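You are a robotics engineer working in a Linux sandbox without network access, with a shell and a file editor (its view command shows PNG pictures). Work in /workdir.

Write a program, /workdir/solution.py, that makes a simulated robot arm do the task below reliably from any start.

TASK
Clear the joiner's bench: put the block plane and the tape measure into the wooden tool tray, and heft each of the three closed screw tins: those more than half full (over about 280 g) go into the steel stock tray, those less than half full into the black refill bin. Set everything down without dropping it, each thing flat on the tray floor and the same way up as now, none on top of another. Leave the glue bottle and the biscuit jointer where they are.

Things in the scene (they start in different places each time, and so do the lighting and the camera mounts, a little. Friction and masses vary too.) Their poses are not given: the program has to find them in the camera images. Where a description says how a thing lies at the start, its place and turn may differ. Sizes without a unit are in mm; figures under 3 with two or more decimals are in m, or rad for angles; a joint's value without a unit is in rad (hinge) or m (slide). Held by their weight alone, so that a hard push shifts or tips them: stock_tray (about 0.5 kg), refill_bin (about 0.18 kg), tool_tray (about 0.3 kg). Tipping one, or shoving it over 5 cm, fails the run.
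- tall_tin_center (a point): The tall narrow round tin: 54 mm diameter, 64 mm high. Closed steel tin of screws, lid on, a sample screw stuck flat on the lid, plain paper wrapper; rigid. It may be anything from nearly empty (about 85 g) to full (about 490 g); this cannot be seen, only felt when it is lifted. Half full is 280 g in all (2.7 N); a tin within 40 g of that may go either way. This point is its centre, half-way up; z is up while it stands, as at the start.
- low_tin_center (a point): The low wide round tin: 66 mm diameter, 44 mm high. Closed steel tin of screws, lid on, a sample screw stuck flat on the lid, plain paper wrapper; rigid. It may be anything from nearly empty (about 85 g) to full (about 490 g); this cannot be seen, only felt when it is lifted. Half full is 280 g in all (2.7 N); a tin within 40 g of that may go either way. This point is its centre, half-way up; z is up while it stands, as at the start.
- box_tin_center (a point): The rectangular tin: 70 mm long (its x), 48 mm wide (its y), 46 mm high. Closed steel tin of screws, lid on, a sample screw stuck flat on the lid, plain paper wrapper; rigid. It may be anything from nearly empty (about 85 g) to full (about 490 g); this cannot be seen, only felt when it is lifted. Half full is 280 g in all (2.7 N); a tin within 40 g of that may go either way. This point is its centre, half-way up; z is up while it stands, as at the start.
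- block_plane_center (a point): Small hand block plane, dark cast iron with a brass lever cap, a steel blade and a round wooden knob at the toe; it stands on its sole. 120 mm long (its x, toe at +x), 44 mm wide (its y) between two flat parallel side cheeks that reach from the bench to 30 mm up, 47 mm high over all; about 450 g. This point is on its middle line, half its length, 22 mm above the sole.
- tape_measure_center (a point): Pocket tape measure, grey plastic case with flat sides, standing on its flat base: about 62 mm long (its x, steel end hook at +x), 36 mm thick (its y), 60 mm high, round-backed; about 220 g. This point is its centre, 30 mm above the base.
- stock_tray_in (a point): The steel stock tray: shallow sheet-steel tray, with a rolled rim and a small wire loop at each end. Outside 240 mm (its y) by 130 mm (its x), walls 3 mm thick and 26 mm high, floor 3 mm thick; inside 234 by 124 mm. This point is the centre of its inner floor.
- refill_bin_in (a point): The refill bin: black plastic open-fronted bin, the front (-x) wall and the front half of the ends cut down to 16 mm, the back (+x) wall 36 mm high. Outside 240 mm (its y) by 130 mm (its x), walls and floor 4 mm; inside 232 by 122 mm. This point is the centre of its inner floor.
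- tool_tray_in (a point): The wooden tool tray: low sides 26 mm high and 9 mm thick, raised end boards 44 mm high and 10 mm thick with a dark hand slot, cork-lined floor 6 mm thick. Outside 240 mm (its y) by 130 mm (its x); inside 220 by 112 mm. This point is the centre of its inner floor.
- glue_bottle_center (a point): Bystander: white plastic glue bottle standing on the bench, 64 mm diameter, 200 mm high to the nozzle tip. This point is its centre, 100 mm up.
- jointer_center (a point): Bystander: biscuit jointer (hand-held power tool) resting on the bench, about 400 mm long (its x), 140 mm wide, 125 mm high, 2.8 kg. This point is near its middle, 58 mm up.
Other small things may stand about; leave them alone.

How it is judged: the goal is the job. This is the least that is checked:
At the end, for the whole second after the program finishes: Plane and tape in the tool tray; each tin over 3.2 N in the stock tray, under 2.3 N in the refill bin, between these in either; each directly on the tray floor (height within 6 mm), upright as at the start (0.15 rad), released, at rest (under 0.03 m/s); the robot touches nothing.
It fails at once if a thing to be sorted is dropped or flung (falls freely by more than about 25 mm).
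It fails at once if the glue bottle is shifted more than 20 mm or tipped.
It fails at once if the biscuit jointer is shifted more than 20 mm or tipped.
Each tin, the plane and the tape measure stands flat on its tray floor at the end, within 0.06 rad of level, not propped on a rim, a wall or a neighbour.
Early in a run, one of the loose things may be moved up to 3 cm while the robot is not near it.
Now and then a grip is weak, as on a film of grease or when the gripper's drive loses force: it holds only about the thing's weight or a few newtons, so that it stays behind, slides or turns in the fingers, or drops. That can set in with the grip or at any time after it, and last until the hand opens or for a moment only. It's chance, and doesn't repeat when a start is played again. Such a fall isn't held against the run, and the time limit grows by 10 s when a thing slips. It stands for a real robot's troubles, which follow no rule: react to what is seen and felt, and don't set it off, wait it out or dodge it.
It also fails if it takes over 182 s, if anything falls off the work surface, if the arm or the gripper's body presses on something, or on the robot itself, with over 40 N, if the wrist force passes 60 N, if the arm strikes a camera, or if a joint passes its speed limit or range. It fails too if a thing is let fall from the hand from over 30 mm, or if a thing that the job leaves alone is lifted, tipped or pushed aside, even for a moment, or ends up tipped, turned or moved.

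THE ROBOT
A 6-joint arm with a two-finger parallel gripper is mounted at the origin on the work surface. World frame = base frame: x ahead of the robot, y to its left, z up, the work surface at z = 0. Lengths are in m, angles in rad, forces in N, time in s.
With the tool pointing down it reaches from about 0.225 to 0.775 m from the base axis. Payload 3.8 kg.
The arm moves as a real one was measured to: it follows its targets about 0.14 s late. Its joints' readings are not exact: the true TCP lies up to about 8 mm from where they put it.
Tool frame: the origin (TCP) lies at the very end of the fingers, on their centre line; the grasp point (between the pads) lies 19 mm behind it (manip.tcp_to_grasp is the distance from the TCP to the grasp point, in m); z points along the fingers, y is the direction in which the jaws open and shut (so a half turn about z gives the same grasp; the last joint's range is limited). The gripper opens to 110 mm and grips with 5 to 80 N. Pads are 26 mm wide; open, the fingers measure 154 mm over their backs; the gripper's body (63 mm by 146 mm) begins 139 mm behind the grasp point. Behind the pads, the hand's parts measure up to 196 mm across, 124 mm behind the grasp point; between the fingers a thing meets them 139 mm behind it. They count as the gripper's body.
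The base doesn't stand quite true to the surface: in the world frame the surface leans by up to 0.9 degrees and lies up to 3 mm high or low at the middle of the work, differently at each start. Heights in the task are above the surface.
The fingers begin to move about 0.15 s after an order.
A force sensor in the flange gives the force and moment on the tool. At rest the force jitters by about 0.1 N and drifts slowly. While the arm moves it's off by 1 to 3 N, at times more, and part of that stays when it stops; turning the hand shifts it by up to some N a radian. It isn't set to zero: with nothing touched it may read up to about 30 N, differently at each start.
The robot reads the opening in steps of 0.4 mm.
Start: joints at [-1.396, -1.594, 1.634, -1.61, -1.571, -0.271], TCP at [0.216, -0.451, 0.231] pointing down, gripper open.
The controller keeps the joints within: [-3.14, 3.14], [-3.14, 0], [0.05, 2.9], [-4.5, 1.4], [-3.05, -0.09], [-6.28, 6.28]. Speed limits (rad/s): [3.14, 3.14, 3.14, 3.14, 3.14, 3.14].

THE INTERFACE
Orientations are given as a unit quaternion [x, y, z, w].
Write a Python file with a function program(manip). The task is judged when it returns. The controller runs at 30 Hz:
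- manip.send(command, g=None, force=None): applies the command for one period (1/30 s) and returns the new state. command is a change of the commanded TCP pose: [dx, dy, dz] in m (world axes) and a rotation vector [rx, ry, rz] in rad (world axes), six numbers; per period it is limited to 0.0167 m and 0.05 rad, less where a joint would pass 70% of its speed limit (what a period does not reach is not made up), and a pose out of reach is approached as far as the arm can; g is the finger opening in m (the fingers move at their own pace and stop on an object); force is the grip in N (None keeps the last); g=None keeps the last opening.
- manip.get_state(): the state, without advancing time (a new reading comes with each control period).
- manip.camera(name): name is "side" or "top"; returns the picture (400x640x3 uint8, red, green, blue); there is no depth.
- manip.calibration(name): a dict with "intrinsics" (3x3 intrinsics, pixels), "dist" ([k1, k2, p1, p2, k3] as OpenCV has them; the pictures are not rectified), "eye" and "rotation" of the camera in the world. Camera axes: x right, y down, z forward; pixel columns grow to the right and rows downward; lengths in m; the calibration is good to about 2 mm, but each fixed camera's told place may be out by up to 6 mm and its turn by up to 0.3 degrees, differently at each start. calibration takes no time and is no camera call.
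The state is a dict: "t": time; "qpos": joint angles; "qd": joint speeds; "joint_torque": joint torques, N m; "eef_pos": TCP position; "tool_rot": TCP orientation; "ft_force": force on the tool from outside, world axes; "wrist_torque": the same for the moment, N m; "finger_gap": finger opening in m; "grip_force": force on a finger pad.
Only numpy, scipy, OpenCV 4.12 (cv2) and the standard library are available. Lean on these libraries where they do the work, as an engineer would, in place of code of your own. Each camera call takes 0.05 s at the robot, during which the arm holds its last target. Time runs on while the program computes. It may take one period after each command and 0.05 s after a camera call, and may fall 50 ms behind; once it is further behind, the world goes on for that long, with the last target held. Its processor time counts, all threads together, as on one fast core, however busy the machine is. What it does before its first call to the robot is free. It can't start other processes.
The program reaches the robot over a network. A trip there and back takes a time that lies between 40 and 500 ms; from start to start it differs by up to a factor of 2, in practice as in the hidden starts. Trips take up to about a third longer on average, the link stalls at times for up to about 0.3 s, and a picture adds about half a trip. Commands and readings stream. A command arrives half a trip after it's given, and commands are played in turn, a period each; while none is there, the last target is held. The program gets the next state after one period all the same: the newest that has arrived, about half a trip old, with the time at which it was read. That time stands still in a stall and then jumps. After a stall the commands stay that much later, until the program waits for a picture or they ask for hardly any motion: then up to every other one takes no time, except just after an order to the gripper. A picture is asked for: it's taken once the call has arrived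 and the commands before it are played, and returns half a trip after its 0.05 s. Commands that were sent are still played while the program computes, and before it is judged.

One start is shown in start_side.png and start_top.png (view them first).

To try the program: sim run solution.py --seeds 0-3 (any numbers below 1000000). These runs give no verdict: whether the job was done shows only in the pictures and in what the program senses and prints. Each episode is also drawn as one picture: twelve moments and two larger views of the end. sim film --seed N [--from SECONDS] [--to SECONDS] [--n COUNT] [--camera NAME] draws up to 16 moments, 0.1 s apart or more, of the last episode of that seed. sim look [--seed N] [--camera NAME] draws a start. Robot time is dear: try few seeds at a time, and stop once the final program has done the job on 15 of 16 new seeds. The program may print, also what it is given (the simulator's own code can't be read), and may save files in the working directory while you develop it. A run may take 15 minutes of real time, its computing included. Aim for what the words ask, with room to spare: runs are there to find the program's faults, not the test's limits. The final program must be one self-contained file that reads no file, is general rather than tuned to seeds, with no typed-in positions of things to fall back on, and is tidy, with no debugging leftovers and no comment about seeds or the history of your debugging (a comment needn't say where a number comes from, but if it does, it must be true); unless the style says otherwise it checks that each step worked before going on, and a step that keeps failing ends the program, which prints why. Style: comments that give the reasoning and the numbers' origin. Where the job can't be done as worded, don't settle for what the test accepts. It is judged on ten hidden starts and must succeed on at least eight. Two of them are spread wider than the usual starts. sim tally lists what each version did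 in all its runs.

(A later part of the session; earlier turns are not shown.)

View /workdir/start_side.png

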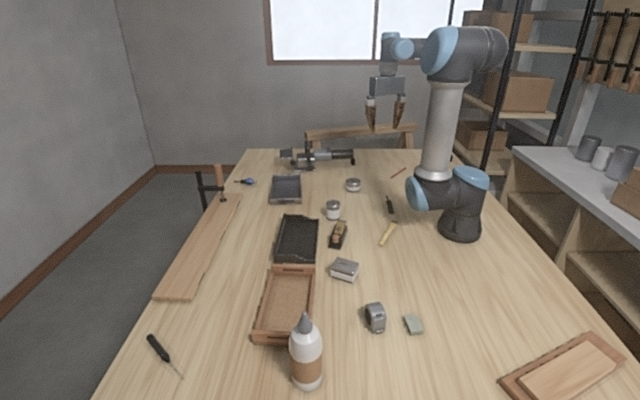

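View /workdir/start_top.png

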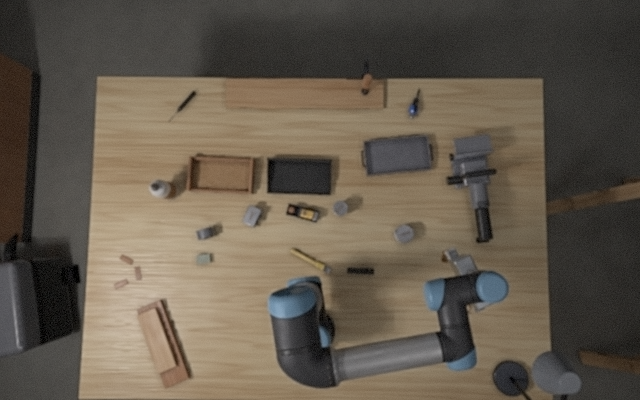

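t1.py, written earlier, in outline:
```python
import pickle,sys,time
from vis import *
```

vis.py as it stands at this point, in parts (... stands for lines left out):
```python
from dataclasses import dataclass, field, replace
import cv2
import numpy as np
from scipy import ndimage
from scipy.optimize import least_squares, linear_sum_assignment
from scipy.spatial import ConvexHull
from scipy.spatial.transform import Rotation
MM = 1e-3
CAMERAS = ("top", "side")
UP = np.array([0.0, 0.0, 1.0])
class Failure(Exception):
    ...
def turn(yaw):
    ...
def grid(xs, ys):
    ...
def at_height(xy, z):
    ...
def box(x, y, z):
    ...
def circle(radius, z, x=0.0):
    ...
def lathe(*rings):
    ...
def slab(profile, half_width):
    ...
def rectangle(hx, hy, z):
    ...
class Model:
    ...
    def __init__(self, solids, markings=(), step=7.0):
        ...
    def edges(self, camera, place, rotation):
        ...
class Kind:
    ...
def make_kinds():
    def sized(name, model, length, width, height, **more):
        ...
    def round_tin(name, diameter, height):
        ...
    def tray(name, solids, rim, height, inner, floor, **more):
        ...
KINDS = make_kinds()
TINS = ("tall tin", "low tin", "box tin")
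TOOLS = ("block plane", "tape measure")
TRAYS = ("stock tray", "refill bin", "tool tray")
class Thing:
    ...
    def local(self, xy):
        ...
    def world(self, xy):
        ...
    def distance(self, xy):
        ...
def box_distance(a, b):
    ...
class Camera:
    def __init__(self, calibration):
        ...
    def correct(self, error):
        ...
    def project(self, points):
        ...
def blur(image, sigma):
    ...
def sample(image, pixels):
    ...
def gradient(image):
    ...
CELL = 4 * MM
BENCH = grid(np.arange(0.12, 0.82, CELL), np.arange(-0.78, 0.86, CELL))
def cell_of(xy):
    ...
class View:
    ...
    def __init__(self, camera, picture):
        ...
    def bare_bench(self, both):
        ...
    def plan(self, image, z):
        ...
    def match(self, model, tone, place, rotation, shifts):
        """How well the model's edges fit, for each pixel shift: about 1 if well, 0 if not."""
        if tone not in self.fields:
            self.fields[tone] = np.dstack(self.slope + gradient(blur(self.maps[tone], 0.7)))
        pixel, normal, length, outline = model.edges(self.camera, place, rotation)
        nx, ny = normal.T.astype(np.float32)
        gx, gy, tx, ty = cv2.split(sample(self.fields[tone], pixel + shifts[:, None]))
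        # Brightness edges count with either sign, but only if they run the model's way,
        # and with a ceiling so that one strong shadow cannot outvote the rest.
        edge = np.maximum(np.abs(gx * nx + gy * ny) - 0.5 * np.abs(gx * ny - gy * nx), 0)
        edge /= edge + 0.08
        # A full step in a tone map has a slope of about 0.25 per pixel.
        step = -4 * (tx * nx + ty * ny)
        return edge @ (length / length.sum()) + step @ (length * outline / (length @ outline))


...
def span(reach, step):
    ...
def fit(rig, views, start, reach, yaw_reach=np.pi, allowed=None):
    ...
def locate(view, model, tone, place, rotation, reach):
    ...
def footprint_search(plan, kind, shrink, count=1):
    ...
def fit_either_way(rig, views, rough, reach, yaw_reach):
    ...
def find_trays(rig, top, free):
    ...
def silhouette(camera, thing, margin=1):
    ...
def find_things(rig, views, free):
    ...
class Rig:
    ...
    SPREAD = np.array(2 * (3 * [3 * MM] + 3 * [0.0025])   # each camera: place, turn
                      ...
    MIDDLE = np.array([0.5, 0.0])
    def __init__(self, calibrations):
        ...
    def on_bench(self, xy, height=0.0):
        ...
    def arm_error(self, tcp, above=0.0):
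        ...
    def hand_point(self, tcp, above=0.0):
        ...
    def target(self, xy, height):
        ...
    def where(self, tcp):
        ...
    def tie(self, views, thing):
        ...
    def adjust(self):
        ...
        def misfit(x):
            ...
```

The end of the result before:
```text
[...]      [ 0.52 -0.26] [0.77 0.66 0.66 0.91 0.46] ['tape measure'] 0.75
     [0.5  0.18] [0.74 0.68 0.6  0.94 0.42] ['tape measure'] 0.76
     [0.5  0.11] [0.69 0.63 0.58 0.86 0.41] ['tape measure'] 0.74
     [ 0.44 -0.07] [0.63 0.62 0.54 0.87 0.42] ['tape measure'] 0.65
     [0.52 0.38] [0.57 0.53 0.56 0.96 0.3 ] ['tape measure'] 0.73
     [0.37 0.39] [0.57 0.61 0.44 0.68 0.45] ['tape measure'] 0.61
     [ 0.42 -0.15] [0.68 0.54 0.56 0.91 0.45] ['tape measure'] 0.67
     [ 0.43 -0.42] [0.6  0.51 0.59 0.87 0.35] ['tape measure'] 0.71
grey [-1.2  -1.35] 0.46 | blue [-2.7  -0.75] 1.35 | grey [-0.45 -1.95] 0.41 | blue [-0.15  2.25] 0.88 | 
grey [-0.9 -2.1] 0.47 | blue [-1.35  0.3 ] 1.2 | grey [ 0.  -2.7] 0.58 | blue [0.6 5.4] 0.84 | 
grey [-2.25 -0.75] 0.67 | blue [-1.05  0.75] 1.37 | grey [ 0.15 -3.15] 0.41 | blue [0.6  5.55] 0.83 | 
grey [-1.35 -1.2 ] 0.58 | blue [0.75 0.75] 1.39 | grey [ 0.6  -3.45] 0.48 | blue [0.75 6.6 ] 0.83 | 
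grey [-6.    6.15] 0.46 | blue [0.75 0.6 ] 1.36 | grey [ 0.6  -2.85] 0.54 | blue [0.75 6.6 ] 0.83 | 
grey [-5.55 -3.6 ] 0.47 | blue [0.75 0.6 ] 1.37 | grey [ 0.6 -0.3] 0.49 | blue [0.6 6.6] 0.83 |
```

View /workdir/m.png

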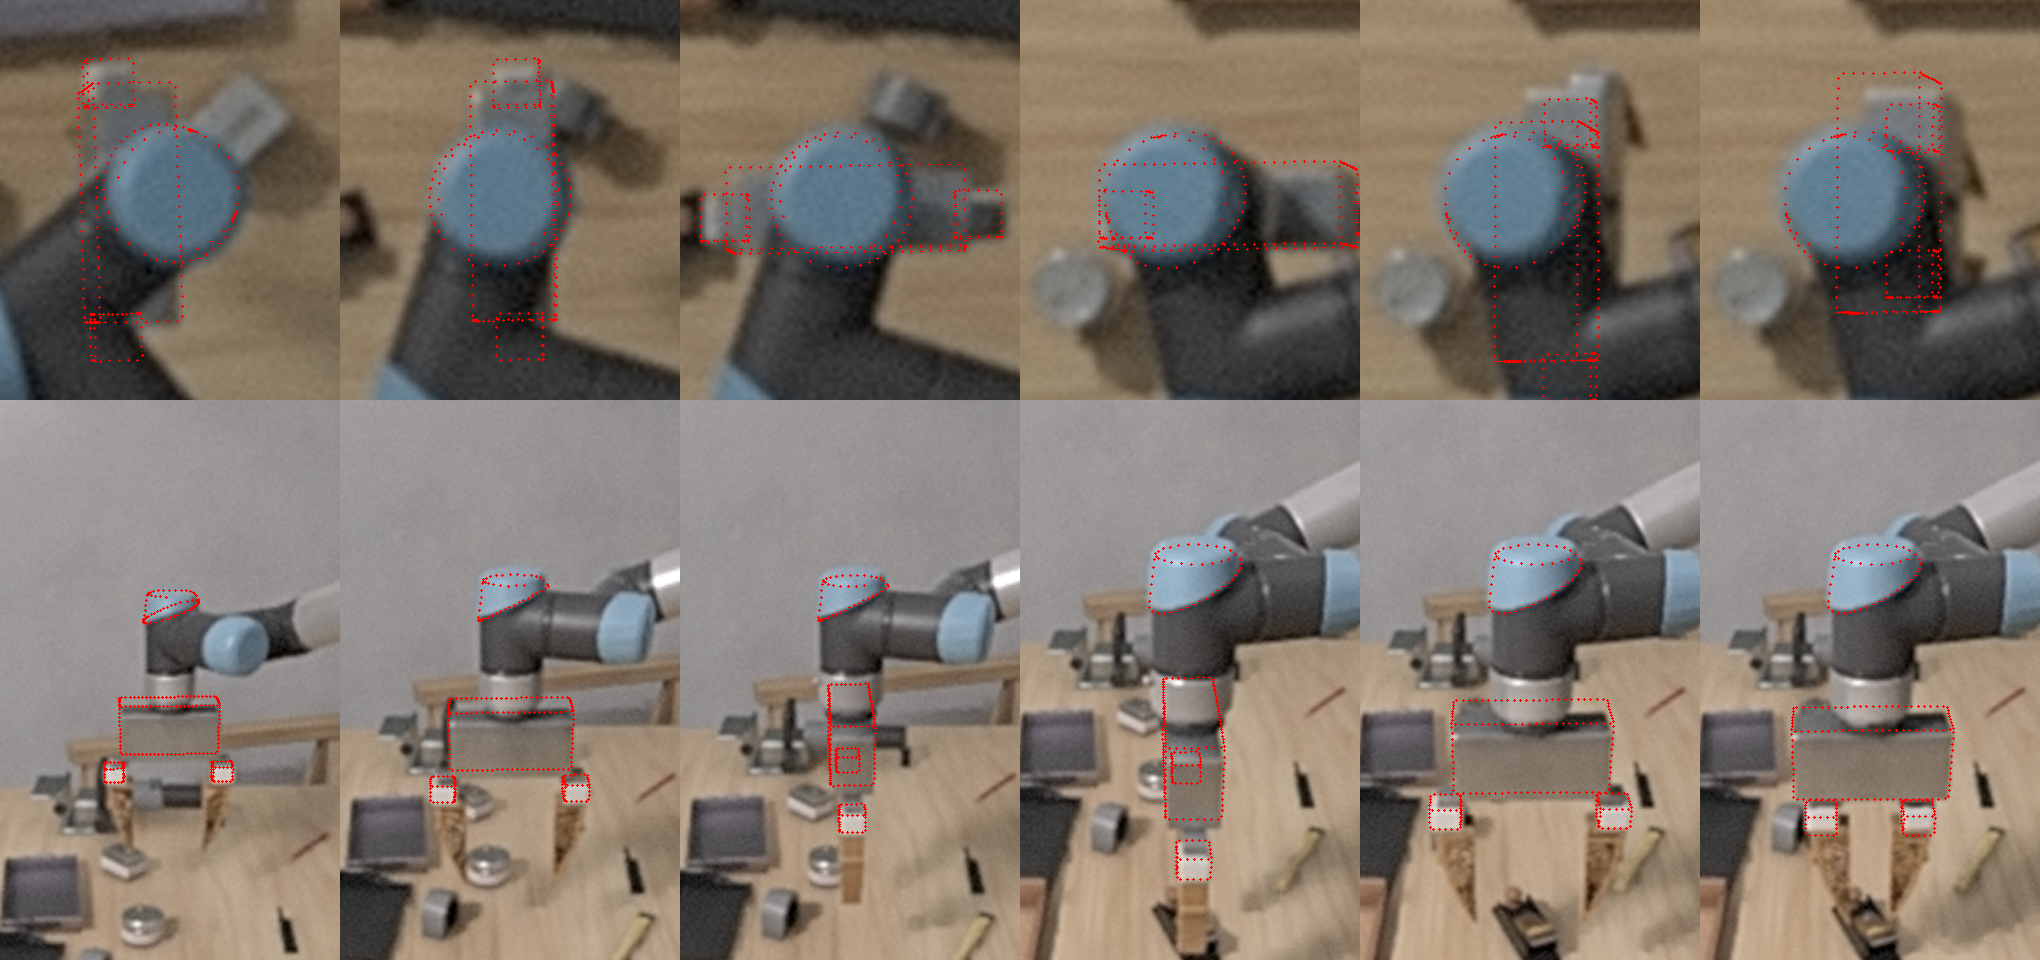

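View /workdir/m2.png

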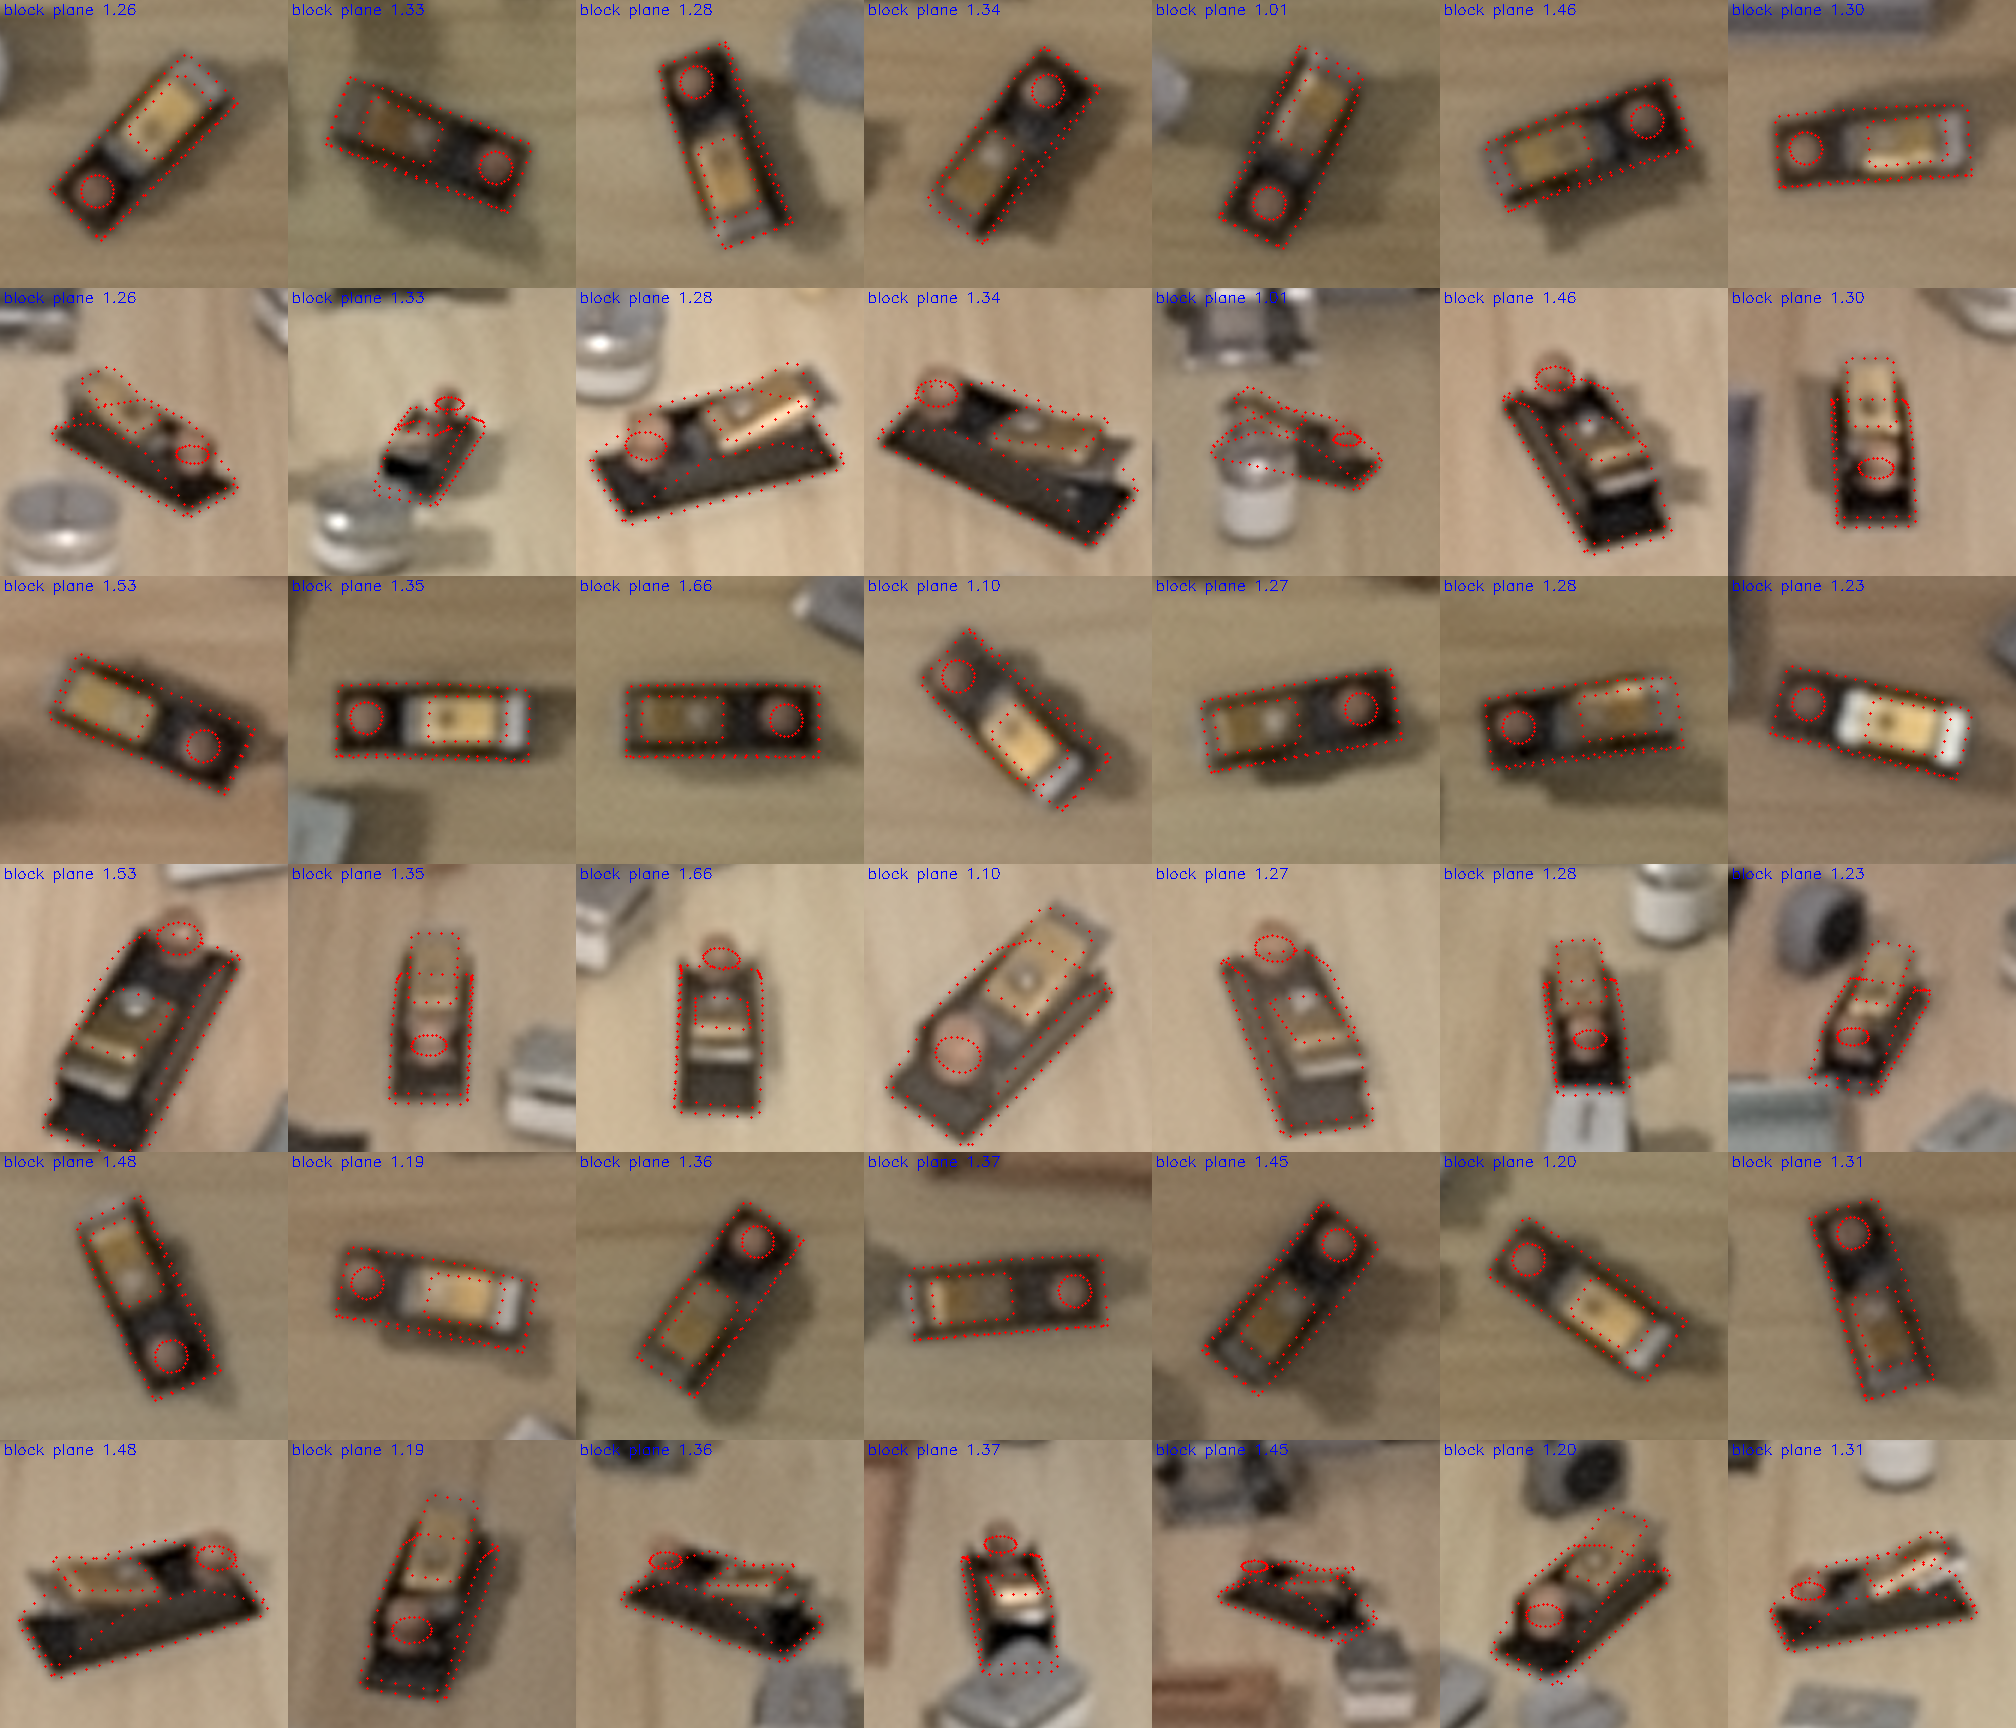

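```bash
cd /workdir; cat > ex2_body.py <<'E'

import pickle
def program(m):
    s=m.get_state(); log=[]; pics=[]; cal={c:m.calibration(c) for c in CAMERAS}
    cur=np.r_[s['eef_pos'],np.radians(25.54)]
    def send(d,g=None):
        cur[:]+=d; s=m.send([d[0],d[1],d[2],0,0,d[3]],g); log.append((cur.copy(),s)); return s
    def move(p,T,g=None):
        p=np.array(p,float); a=cur.copy(); n=int(T*30)
        for i in range(1,n+1):
            u=i/n; u=u*u*(3-2*u); send(a+(p-a)*u-cur,g)
    def wait(T):
        for i in range(int(T*30)): s=send(np.zeros(4))
        return s
    def snap():
        wait(.4); t=m.camera('top'); sd=m.camera('side'); pics.append((t,sd,wait(.1)))
    snap()
    rig=Rig([cal[c] for c in CAMERAS]); v=View(rig.cameras[0],pics[0][0])
    occ=blur(v.plan(np.max([v.maps[k] for k in('grey','red','dark')],0),.02),1)>.45
    dist=ndimage.distance_transform_edt(~occ)*CELL
    first=True; touches=[]
    for y in(-.22,.22):
        sc=np.minimum(dist,.075)-.1*np.linalg.norm(BENCH-[.42,y],axis=2)
        xy=BENCH[np.unravel_index(sc.argmax(),sc.shape)]
        if first: move([*xy,.2,0],1.6,.05)
        else: move([*xy,.1,0],2)
        move([*xy,.1,0],.6); snap()
        move([*xy,.014,0],1); wait(.4); f0=np.mean([l[1]['ft_force'] for l in log[-6:]],0); k=len(log)
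        while cur[2]>-.015:
            s=send(np.array([0,0,-.008/30,0]))
            if s['ft_force'][2]-f0[2]>2.5: break
        touches.append(s['eef_pos']); move(cur+[0,0,.008,0],.4); wait(.3)
        if first:
            for c,s in log[-26:-8]: print(round(s['t'],2),round(c[2]*1e3,2),round(s['eef_pos'][2]*1e3,2),round(s['ft_force'][2]-f0[2],1))
        snap(); move([*xy,.1,0],.8); first=False
    print(touches)
    pickle.dump((pics,cal,touches),open(f'data/ex2_{int(cal["top"]["eye"][0]*1e6)}.pkl','wb'))
E
cat vis.py ex2_body.py > ex2.py; sim run ex2.py --seeds 0-4
```

```text
seed 0: ran (17.67 s)
  peaks (forces smoothed over 0.04 s; joint_speed as a share of its limit): {'wrist_N': 14.23, 'joint_speed': 0.34}
  printed:
    6.22 4.67 6.18 -0.1
    6.26 4.4 5.9 0.1
    6.3 4.13 5.56 0.3
    6.33 3.87 5.32 1.9
    6.36 3.6 5.17 3.7
    6.39 3.76 4.98 6.7
    6.43 4.19 4.78 10.3
    6.47 4.85 4.62 13.3
    6.49 5.67 4.55 14.2
    6.53 6.61 4.55 14.3
    6.57 7.6 4.71 10.9
    6.59 8.59 4.91 7.6
    6.63 9.53 5.39 1.6
    6.66 10.35 5.77 0.0
    6.69 11.01 6.45 0.1
    6.72 11.44 7.25 0.2
    6.77 11.6 8.32 -0.2
    6.79 11.6 8.94 -0.1
    [array([ 0.43206219, -0.20405293,  0.00517463]), array([0.472091  , 0.27200427, 0.00965249])]
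seed 1: ran (18.89 s)
  peaks (forces smoothed over 0.04 s; joint_speed as a share of its limit): {'wrist_N': 22.32, 'joint_speed': 0.3}
  printed:
    6.41 4.67 6.5 -0.1
    6.44 4.4 6.23 -0.4
    6.48 4.13 5.89 0.2
    6.51 3.87 5.71 1.7
    6.53 3.6 5.54 2.9
    6.58 3.76 5.28 7.0
    6.61 4.19 5.07 10.0
    6.64 4.85 4.9 14.0
    6.68 5.67 4.66 18.6
    6.71 6.61 4.57 21.6
    6.75 7.6 4.52 22.2
    6.78 8.59 4.63 19.1
    6.82 9.53 4.9 13.2
    6.85 10.35 5.29 6.4
    6.88 11.01 5.66 2.0
    6.92 11.44 6.47 -1.0
    6.95 11.6 7.26 -0.6
    6.97 11.6 7.88 -0.3
    [array([ 0.30003735, -0.13604273,  0.00553569]), array([0.39204258, 0.19201006, 0.00460219])]
seed 2: ran (18.63 s)
  peaks (forces smoothed over 0.04 s; joint_speed as a share of its limit): {'wrist_N': 14.0, 'joint_speed': 0.33}
  printed:
    6.76 0.67 2.11 -0.3
    6.78 0.4 1.91 -0.2
    6.83 0.13 1.56 0.6
    6.85 -0.13 1.38 1.6
    6.88 -0.4 1.17 3.6
    6.92 -0.24 0.92 7.4
    6.95 0.19 0.79 8.8
    6.99 0.85 0.6 13.1
    7.03 1.67 0.54 14.3
    7.06 2.61 0.56 13.9
    7.08 3.6 0.66 12.0
    7.12 4.59 0.97 6.4
    7.16 5.53 1.37 1.5
    7.19 6.35 1.91 -0.0
    7.22 7.01 2.44 -0.1
    7.25 7.44 3.24 -0.3
    7.28 7.6 4.1 0.3
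    7.32 7.6 4.92 -0.3
    [array([ 0.4200499 , -0.22006004,  0.00116974]), array([0.39207119, 0.3440308 , 0.00732439])]
seed 3: ran (20.01 s)
  peaks (forces smoothed over 0.04 s; joint_speed as a share of its limit): {'wrist_N': 31.56, 'joint_speed': 0.32}
  printed:
    7.14 -1.47 0.23 0.3
    7.18 -1.73 -0.11 0.4
    7.21 -2.0 -0.31 0.9
    7.24 -2.27 -0.54 2.1
    7.28 -2.53 -0.76 3.7
    7.31 -2.38 -0.98 5.3
    7.32 -1.94 -1.01 6.0
    7.32 -1.28 -1.01 6.0
    7.41 -0.46 -1.53 12.8
    7.44 0.48 -1.64 15.0
    7.48 1.47 -1.69 16.0
    7.51 2.46 -1.67 15.4
    7.54 3.39 -1.59 13.8
    7.58 4.22 -1.33 9.5
    7.61 4.87 -0.98 5.4
    7.64 5.31 -0.48 1.3
    7.67 5.47 0.14 0.4
    7.71 5.47 0.9 0.5
    [array([ 0.39605778, -0.20405257, -0.00076268]), array([0.46002727, 0.16400788, 0.00220035])]
seed 4: ran (17.77 s)
  peaks (forces smoothed over 0.04 s; joint_speed as a share of its limit): {'wrist_N': 13.95, 'joint_speed': 0.32}
  printed:
    5.88 7.6 9.09 0.6
    5.92 7.33 8.83 0.3
    5.95 7.07 8.56 0.5
    5.98 6.8 8.31 1.3
    6.02 6.53 8.08 3.2
    6.05 6.69 7.86 5.3
    6.08 7.13 7.7 8.2
    6.12 7.78 7.49 11.4
    6.16 8.61 7.4 12.9
    6.18 9.54 7.4 13.4
    6.22 10.53 7.52 11.0
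    6.26 11.52 7.85 5.5
    6.28 12.46 8.15 2.2
    6.32 13.28 8.67 0.4
    6.35 13.94 9.35 0.2
    6.38 14.38 10.17 0.4
    6.42 14.53 11.02 0.4
    6.45 14.53 11.86 0.1
    [array([ 0.4200251 , -0.22004553,  0.00807785]), array([0.37602816, 0.24400882, 0.00700099])]
seed 0 drawn, picture: /workdir/pics/film_30_0.png
seed 1 drawn, picture: /workdir/pics/film_30_1.png
seed 2 drawn, picture: /workdir/pics/film_30_2.png
seed 3 drawn, picture: /workdir/pics/film_30_3.png
seed 4 drawn, picture: /workdir/pics/film_30_4.png
5 run
```

```bash
cd /workdir; cat > t4.py <<'E'
from t1 import *
import glob
from scipy.optimize import minimize
D=[]
for f in sorted(glob.glob('data/ex2_*')):
    pics,cal,touches=pickle.load(open(f,'rb'))
    rig=Rig([cal[c] for c in CAMERAS]); views=[View(c,i) for c,i in zip(rig.cameras,pics[0][:2])]
    free=np.ones((400,640),np.float32); free[275:]=0;free[245:,420:]=0
    trays=find_trays(rig,views[0],free)
    for t in trays.values(): rig.tie(views,t); free*=1-silhouette(rig.cameras[0],t)
    rig.adjust()
    for t in find_things(rig,views,free).values(): rig.tie(views,t)
    rig.adjust()
    D.append((rig,[([View(c,i) for c,i in zip(rig.cameras,p[:2])],p[2]) for p in pics[1:]],touches))
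def hand(gap,p): 
    g=gap*500
    return Model([box((-p[0],p[0]),(-73,73),(158,p[1]))]+[box((-p[2],p[2]),(s*(g+p[3]),s*(g+p[4])),(p[5],p[6])) for s in(-1,1)],step=8)
def cap(p):
    lo=circle(p[0],p[1]); lo[:,2]-=p[2]*lo[:,0]/40
    return Model([np.vstack([lo,circle(p[3],p[4],p[5]),circle(p[3]-5,p[4]+4,p[5])])])
def hs(p,r=7):
    m=hand(.05,p); return [[locate(v[1],m,'grey',st['eef_pos'],turn(-np.pi/2),r) for v,st in P] for _,P,_ in D]
def cs(p,c,r=9):
    m=cap(p); return [[locate(v[c],m,'blue',st['eef_pos'],turn(st['qpos'][0]),r) for v,st in P] for _,P,_ in D]
mean=lambda L:np.mean([x[1] for l in L for x in l])
def cd(f,p,steps):
    p=np.array(p,float);b=f(p)
    for st in steps:
        for i in range(len(p)):
            for sg in(1,-1):
                while 1:
                    q=p.copy();q[i]+=sg*st;v=f(q)
                    if v>b:p,b=q,v
                    else:break
    print(p,b);return p
if __name__=='__main__':
  ph=cd(lambda p:mean(hs(p)),[25,229,15,13,43,110,132],(2,1,1))
  pc=cd(lambda p:mean(cs(p,0))+mean(cs(p,1)),[39,364,20,36,386,0],(2,1,1))
  for a,b,c in zip(hs(ph),cs(pc,0),cs(pc,1)):
    for x,y,z in zip(a,b,c): print(x[0],x[1].round(2),y[0],y[1].round(2),z[0],z[1].round(2))
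    print()
E
OMP_NUM_THREADS=1 python3 t4.py
```

```text
Traceback (most recent call last):
  File "/workdir/t4.py", line 37, in <module>
    ph=cd(lambda p:mean(hs(p)),[25,229,15,13,43,110,132],(2,1,1))
  File "/workdir/t4.py", line 32, in cd
    q=p.copy();q[i]+=sg*st;v=f(q)
                             ~^^^
  File "/workdir/t4.py", line 37, in <lambda>
    ph=cd(lambda p:mean(hs(p)),[25,229,15,13,43,110,132],(2,1,1))
                        ~~^^^
  File "/workdir/t4.py", line 22, in hs
    m=hand(.05,p); return [[locate(v[1],m,'grey',st['eef_pos'],turn(-np.pi/2),r) for v,st in P] for _,P,_ in D]
  File "/workdir/t4.py", line 17, in hand
    return Model([box((-p[0],p[0]),(-73,73),(158,p[1]))]+[box((-p[2],p[2]),(s*(g+p[3]),s*(g+p[4])),(p[5],p[6])) for s in(-1,1)],step=8)
  File "/workdir/vis.py", line 66, in __init__
    hull = ConvexHull(corners)
  File "scipy/spatial/_qhull.pyx", line 2492, in scipy.spatial._qhull.ConvexHull.__init__
  File "scipy/spatial/_qhull.pyx", line 356, in scipy.spatial._qhull._Qhull.__init__
scipy.spatial._qhull.QhullError: QH6013 qhull input error: input is less than 3-dimensional since all points have the same x coordinate   -0

While executing:  | qhull i Qt
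Options selected for Qhull 2020.2.r 2020/08/31:
  run-id 851862511  incidence  Qtriangulate  _pre-merge  _zero-centrum
  _max-width 30  Error-roundoff 1.7e-13  _one-merge 1.2e-12
  _near-inside 5.9e-12  Visible-distance 3.3e-13  U-max-coplanar 3.3e-13
  Width-outside 6.7e-13  _wide-facet 2e-12  _maxoutside 1.3e-12
```

```bash
cd /workdir; cat > t5.py <<'E'
from t4 import *
o=[]
for f,(rig,P,_) in zip(sorted(glob.glob('data/ex2_*')),D):
    pics=pickle.load(open(f,'rb'))[0]
    st=pics[3][2]
    a,z=np.meshgrid(np.arange(100,-100,-.5),np.arange(420,-20,-.5))
    dy=np.where(z>235,0,np.where(z>150,25,15))
    pts=st['eef_pos']+np.dstack([a,dy,z])*MM
    im=cv2.remap(pics[3][1],rig.cameras[1].project(pts).astype(np.float32),None,cv2.INTER_CUBIC)
    for h in range(0,420,20): cv2.line(im,(0,(420-h)*2),(12,(420-h)*2),(255,0,0)); cv2.putText(im,str(h),(14,(420-h)*2+4),0,.4,(255,0,0))
    for h in range(0,400,40): cv2.line(im,(h,620),(h,630),(255,0,0))
    o.append(im)
cv2.imwrite('m.png',np.hstack(o)[...,::-1])
E
python3 t5.py
```

View /workdir/m.png

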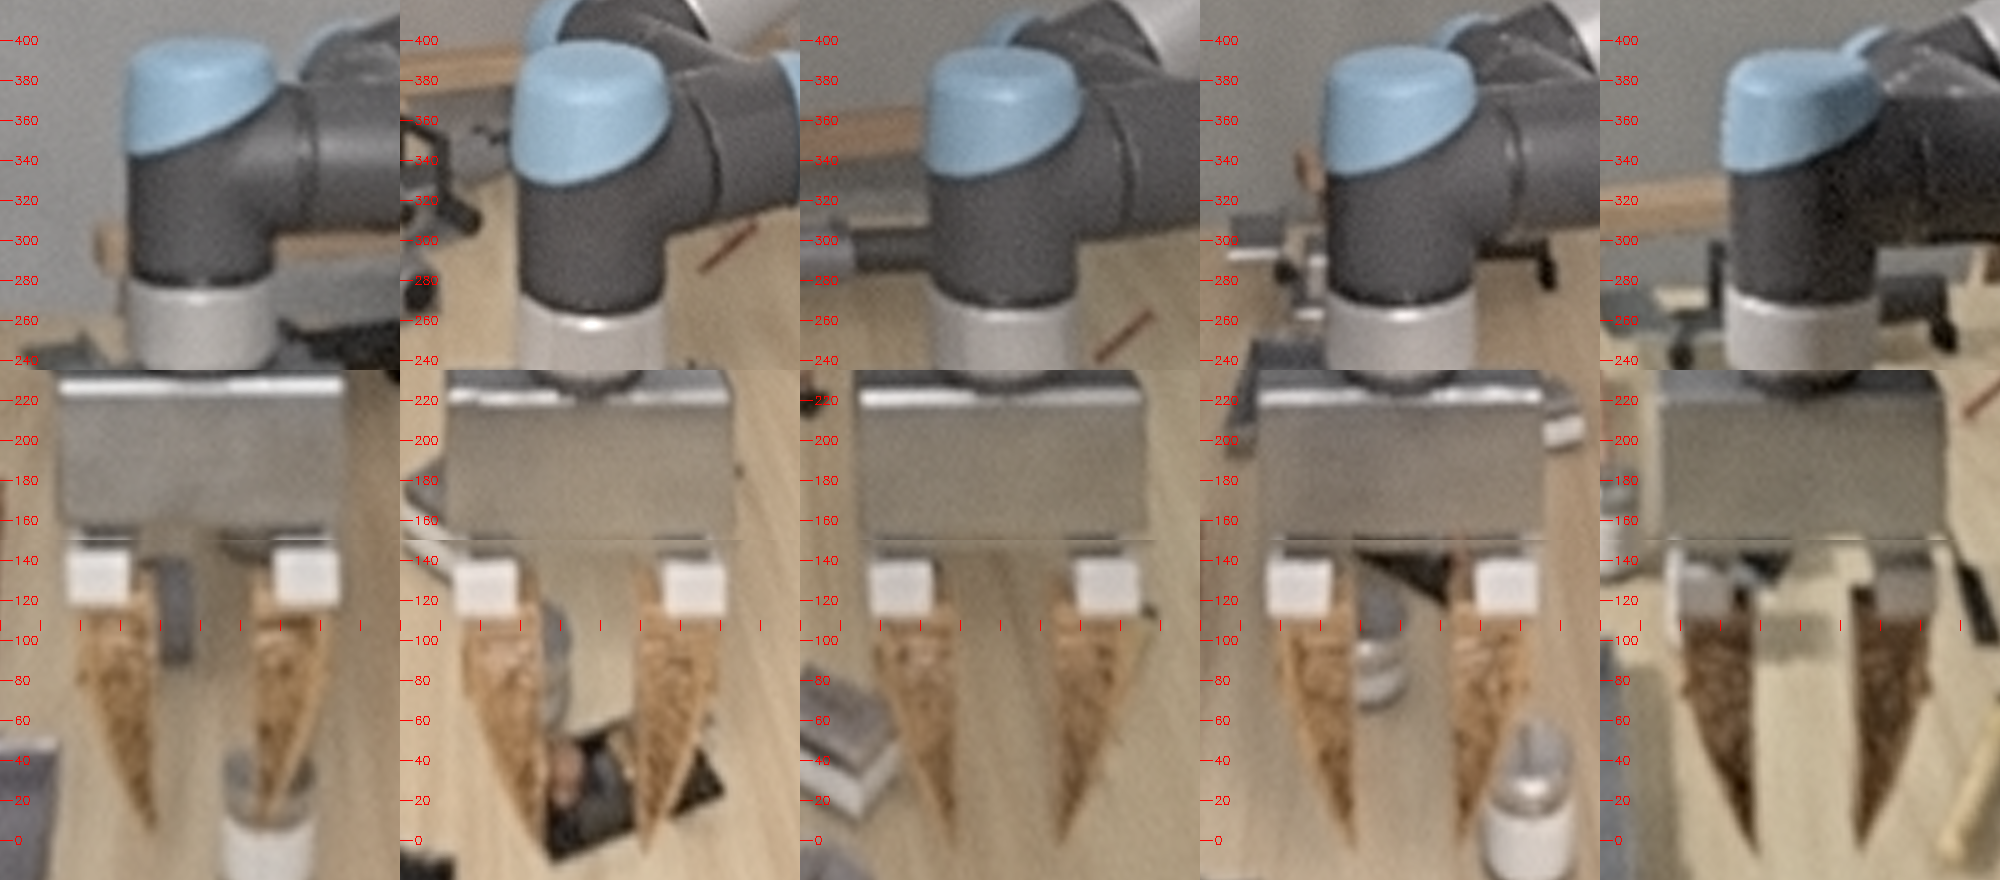

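```bash
cd /workdir; python3 - <<'E'
s=open('vis.py').read()
s=s.replace("step @ (length * outline / (length @ outline))","step @ (length * outline / (length @ outline + 1))")
open('vis.py','w').write(s)
s=open('t4.py').read()
a=s.index('def hand');b=s.index('def cap')
s=s[:a]+'''def hand(gap,p):
    g=gap*500
    def face(x,y0,y1,z0,z1): return (np.array([(x,y0,z0),(x,y1,z0),(x,y1,z1),(x,y0,z1)],float),np.array([np.sign(x),0,0]))
    return Model([],[face(-25,-72,72,158,p[0])]+[face(-15,s*(g+p[1]),s*(g+p[2]),p[3],p[4]) for s in(-1,1)],step=5)
'''+s[b:]
a=s.index("  ph=cd")
s=s[:a]+'''  ph=cd(lambda p:mean(hs(p)),[226,11,42,117,145],(1,))
  pc=cd(lambda p:mean(cs(p,0))+mean(cs(p,1)),[39,364,20,36,386,0],(2,1,1))
  H,C0,C1=hs(ph),cs(pc,0),cs(pc,1)
  for (rig,P,T),a,b,c in zip(D,H,C0,C1):
    for (v,st),x,y,z in zip(P,a,b,c):
        print(x[0],x[1].round(2),y[0],y[1].round(2),z[0],z[1].round(2))
        for cam,ab,sh in((1,.16,x[0]),(0,.38,y[0]),(1,.38,z[0])):
            rig.marks.append((rig.cameras[cam],st['eef_pos'],ab,rig.cameras[cam].project(st['eef_pos']+UP*ab)+sh))
    rig.adjust(); print('touch height by vision',[round(rig.where(t)[1]*1e3,1) for t in T]); print(rig.errors/rig.SPREAD); print(rig.res[-24:].reshape(4,6)*.4)
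'''
open('t4.py','w').write(s)
E
OMP_NUM_THREADS=1 python3 t4.py
```

```text
[230.  11.  43. 117. 144.] 0.532384002427189
[ 38. 358.  17.  36. 387.   2.] 2.54825542335512
[ 0.  -0.6] 0.59 [-0.9  0.6] 1.47 [ 0.15 -2.55] 0.99
[ 0.15 -1.05] 0.66 [-0.9   0.75] 1.42 [ 0.15 -1.5 ] 1.09
[ 0.  -0.3] 0.53 [0.45 0.75] 1.41 [ 1.35 -1.5 ] 1.08
[ 0.45 -0.45] 0.49 [0.3 0.9] 1.43 [ 1.65 -1.05] 1.22
touch height by vision [np.float64(2.3), np.float64(4.5)]
[-0.15  0.49  0.32  0.54  0.21 -0.05 -0.16 -1.23 -0.19  0.77  0.18  0.08 -0.42  0.53  0.17 -0.51  0.52  0.49  0.04 -0.07 -0.24 -1.32  0.08]
[[ 0.07 -0.23  0.16 -0.08  0.23  0.97]
 [-0.09  0.32  0.22 -0.27  0.21  0.47]
 [ 0.51 -0.51 -0.28  0.25 -0.25  0.12]
 [ 0.09 -0.26 -0.14  0.02 -0.54 -0.1 ]]
[-2.7  1.2] 0.6 [-2.7  -1.65] 1.49 [-2.1   0.15] 1.04
[-2.55  0.9 ] 0.58 [-2.7 -1.2] 1.47 [-1.95  1.05] 1.06
[-2.4   1.65] 0.46 [-0.45 -1.8 ] 1.51 [-1.5  0.9] 1.12
[-2.1   1.35] 0.49 [-0.15 -1.2 ] 1.51 [-0.45  0.9 ] 1.17
touch height by vision [np.float64(1.4), np.float64(5.0)]
[-0.97 -0.38  0.79 -0.21  1.3   0.01 -1.58 -1.03  0.11 -0.88  0.95 -0.92 -0.25  0.47  0.58 -0.18  0.7  -0.53  0.03 -0.16 -0.01 -1.79  0.11]
[[ 0.41 -0.28  0.17 -0.11  0.16  0.6 ]
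 [ 0.31  0.05  0.3  -0.5   0.03 -0.14]
 [ 0.34 -0.36 -0.06  0.59 -0.07  0.14]
 [ 0.09 -0.07 -0.36  0.05 -0.85  0.15]]
[0.  1.8] 0.57 [-2.85  1.5 ] 1.37 [0.  1.2] 1.04
[0.3 1.5] 0.59 [-2.55  1.5 ] 1.35 [0.15 1.65] 1.08
[0.15 1.8 ] 0.51 [0.   1.35] 1.38 [1.35 1.35] 1.19
[0.6 0.9] 0.47 [0.  1.5] 1.43 [1.95 1.05] 1.24
touch height by vision [np.float64(3.9), np.float64(5.2)]
[ 0.41 -0.22  0.69 -0.14 -0.04  0.93 -0.82 -0.57 -0.07 -0.39 -0.21 -1.43  0.12 -0.54 -0.69 -1.24  0.29 -0.8   0.05  0.04  0.01 -1.46  0.42]
[[ 0.14 -0.33  0.21 -0.22  0.39  0.28]
 [-0.15 -0.05  0.05 -0.33  0.26 -0.14]
 [ 0.5  -0.58 -0.09  0.22 -0.07  0.11]
 [ 0.09  0.14 -0.13 -0.05 -0.61  0.23]]
[0.  1.2] 0.64 [-1.95  0.45] 1.37 [-0.3  0.3] 1.11
[0.15 1.05] 0.59 [-2.25  1.05] 1.35 [0.15 0.9 ] 1.18
[0.3 1.5] 0.53 [-0.15  0.6 ] 1.41 [1.05 0.9 ] 1.22
[0.45 0.75] 0.47 [0.15 0.9 ] 1.37 [1.35 0.9 ] 1.27
touch height by vision [np.float64(5.8), np.float64(4.0)]
[-0.86 -0.44  0.35 -0.51  1.07  1.24  0.03 -0.49  0.02 -0.71 -0.35 -0.9   0.13 -0.24  1.67 -0.93  0.37 -0.56  0.04 -0.16 -0.03 -0.89  0.23]
[[-0.   -0.28 -0.01  0.12  0.46  0.48]
 [-0.15 -0.11  0.37 -0.49  0.03 -0.01]
 [ 0.25 -0.51  0.    0.3  -0.03  0.1 ]
 [ 0.08  0.16 -0.31 -0.07 -0.36  0.06]]
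[0.   1.95] 0.45 [-4.35  1.05] 1.31 [-0.15  0.75] 1.15
[-0.6   1.65] 0.47 [-4.35  1.35] 1.32 [0.15 0.9 ] 1.19
[0.6  2.25] 0.47 [-1.8  2.1] 1.37 [0.45 1.65] 1.16
[0.45 2.25] 0.48 [-1.5   1.95] 1.35 [0.6 1.8] 1.25
touch height by vision [np.float64(1.0), np.float64(-0.0)]
[ 0.95 -1.29  0.35 -1.35  0.52 -0.35 -1.78 -0.89 -0.08  0.2  -1.62 -0.49  0.29 -1.57  0.39 -1.18  0.97 -0.71  0.4  -0.47 -0.38 -1.36 -0.16]
[[-0.16 -0.32  0.3  -0.04  0.17  0.58]
 [ 0.47  0.03  0.46 -0.44 -0.06  0.56]
 [-0.03 -0.37 -0.12 -0.25  0.32  0.13]
 [ 0.18 -0.39 -0.36 -0.29  0.24 -0.03]]
```

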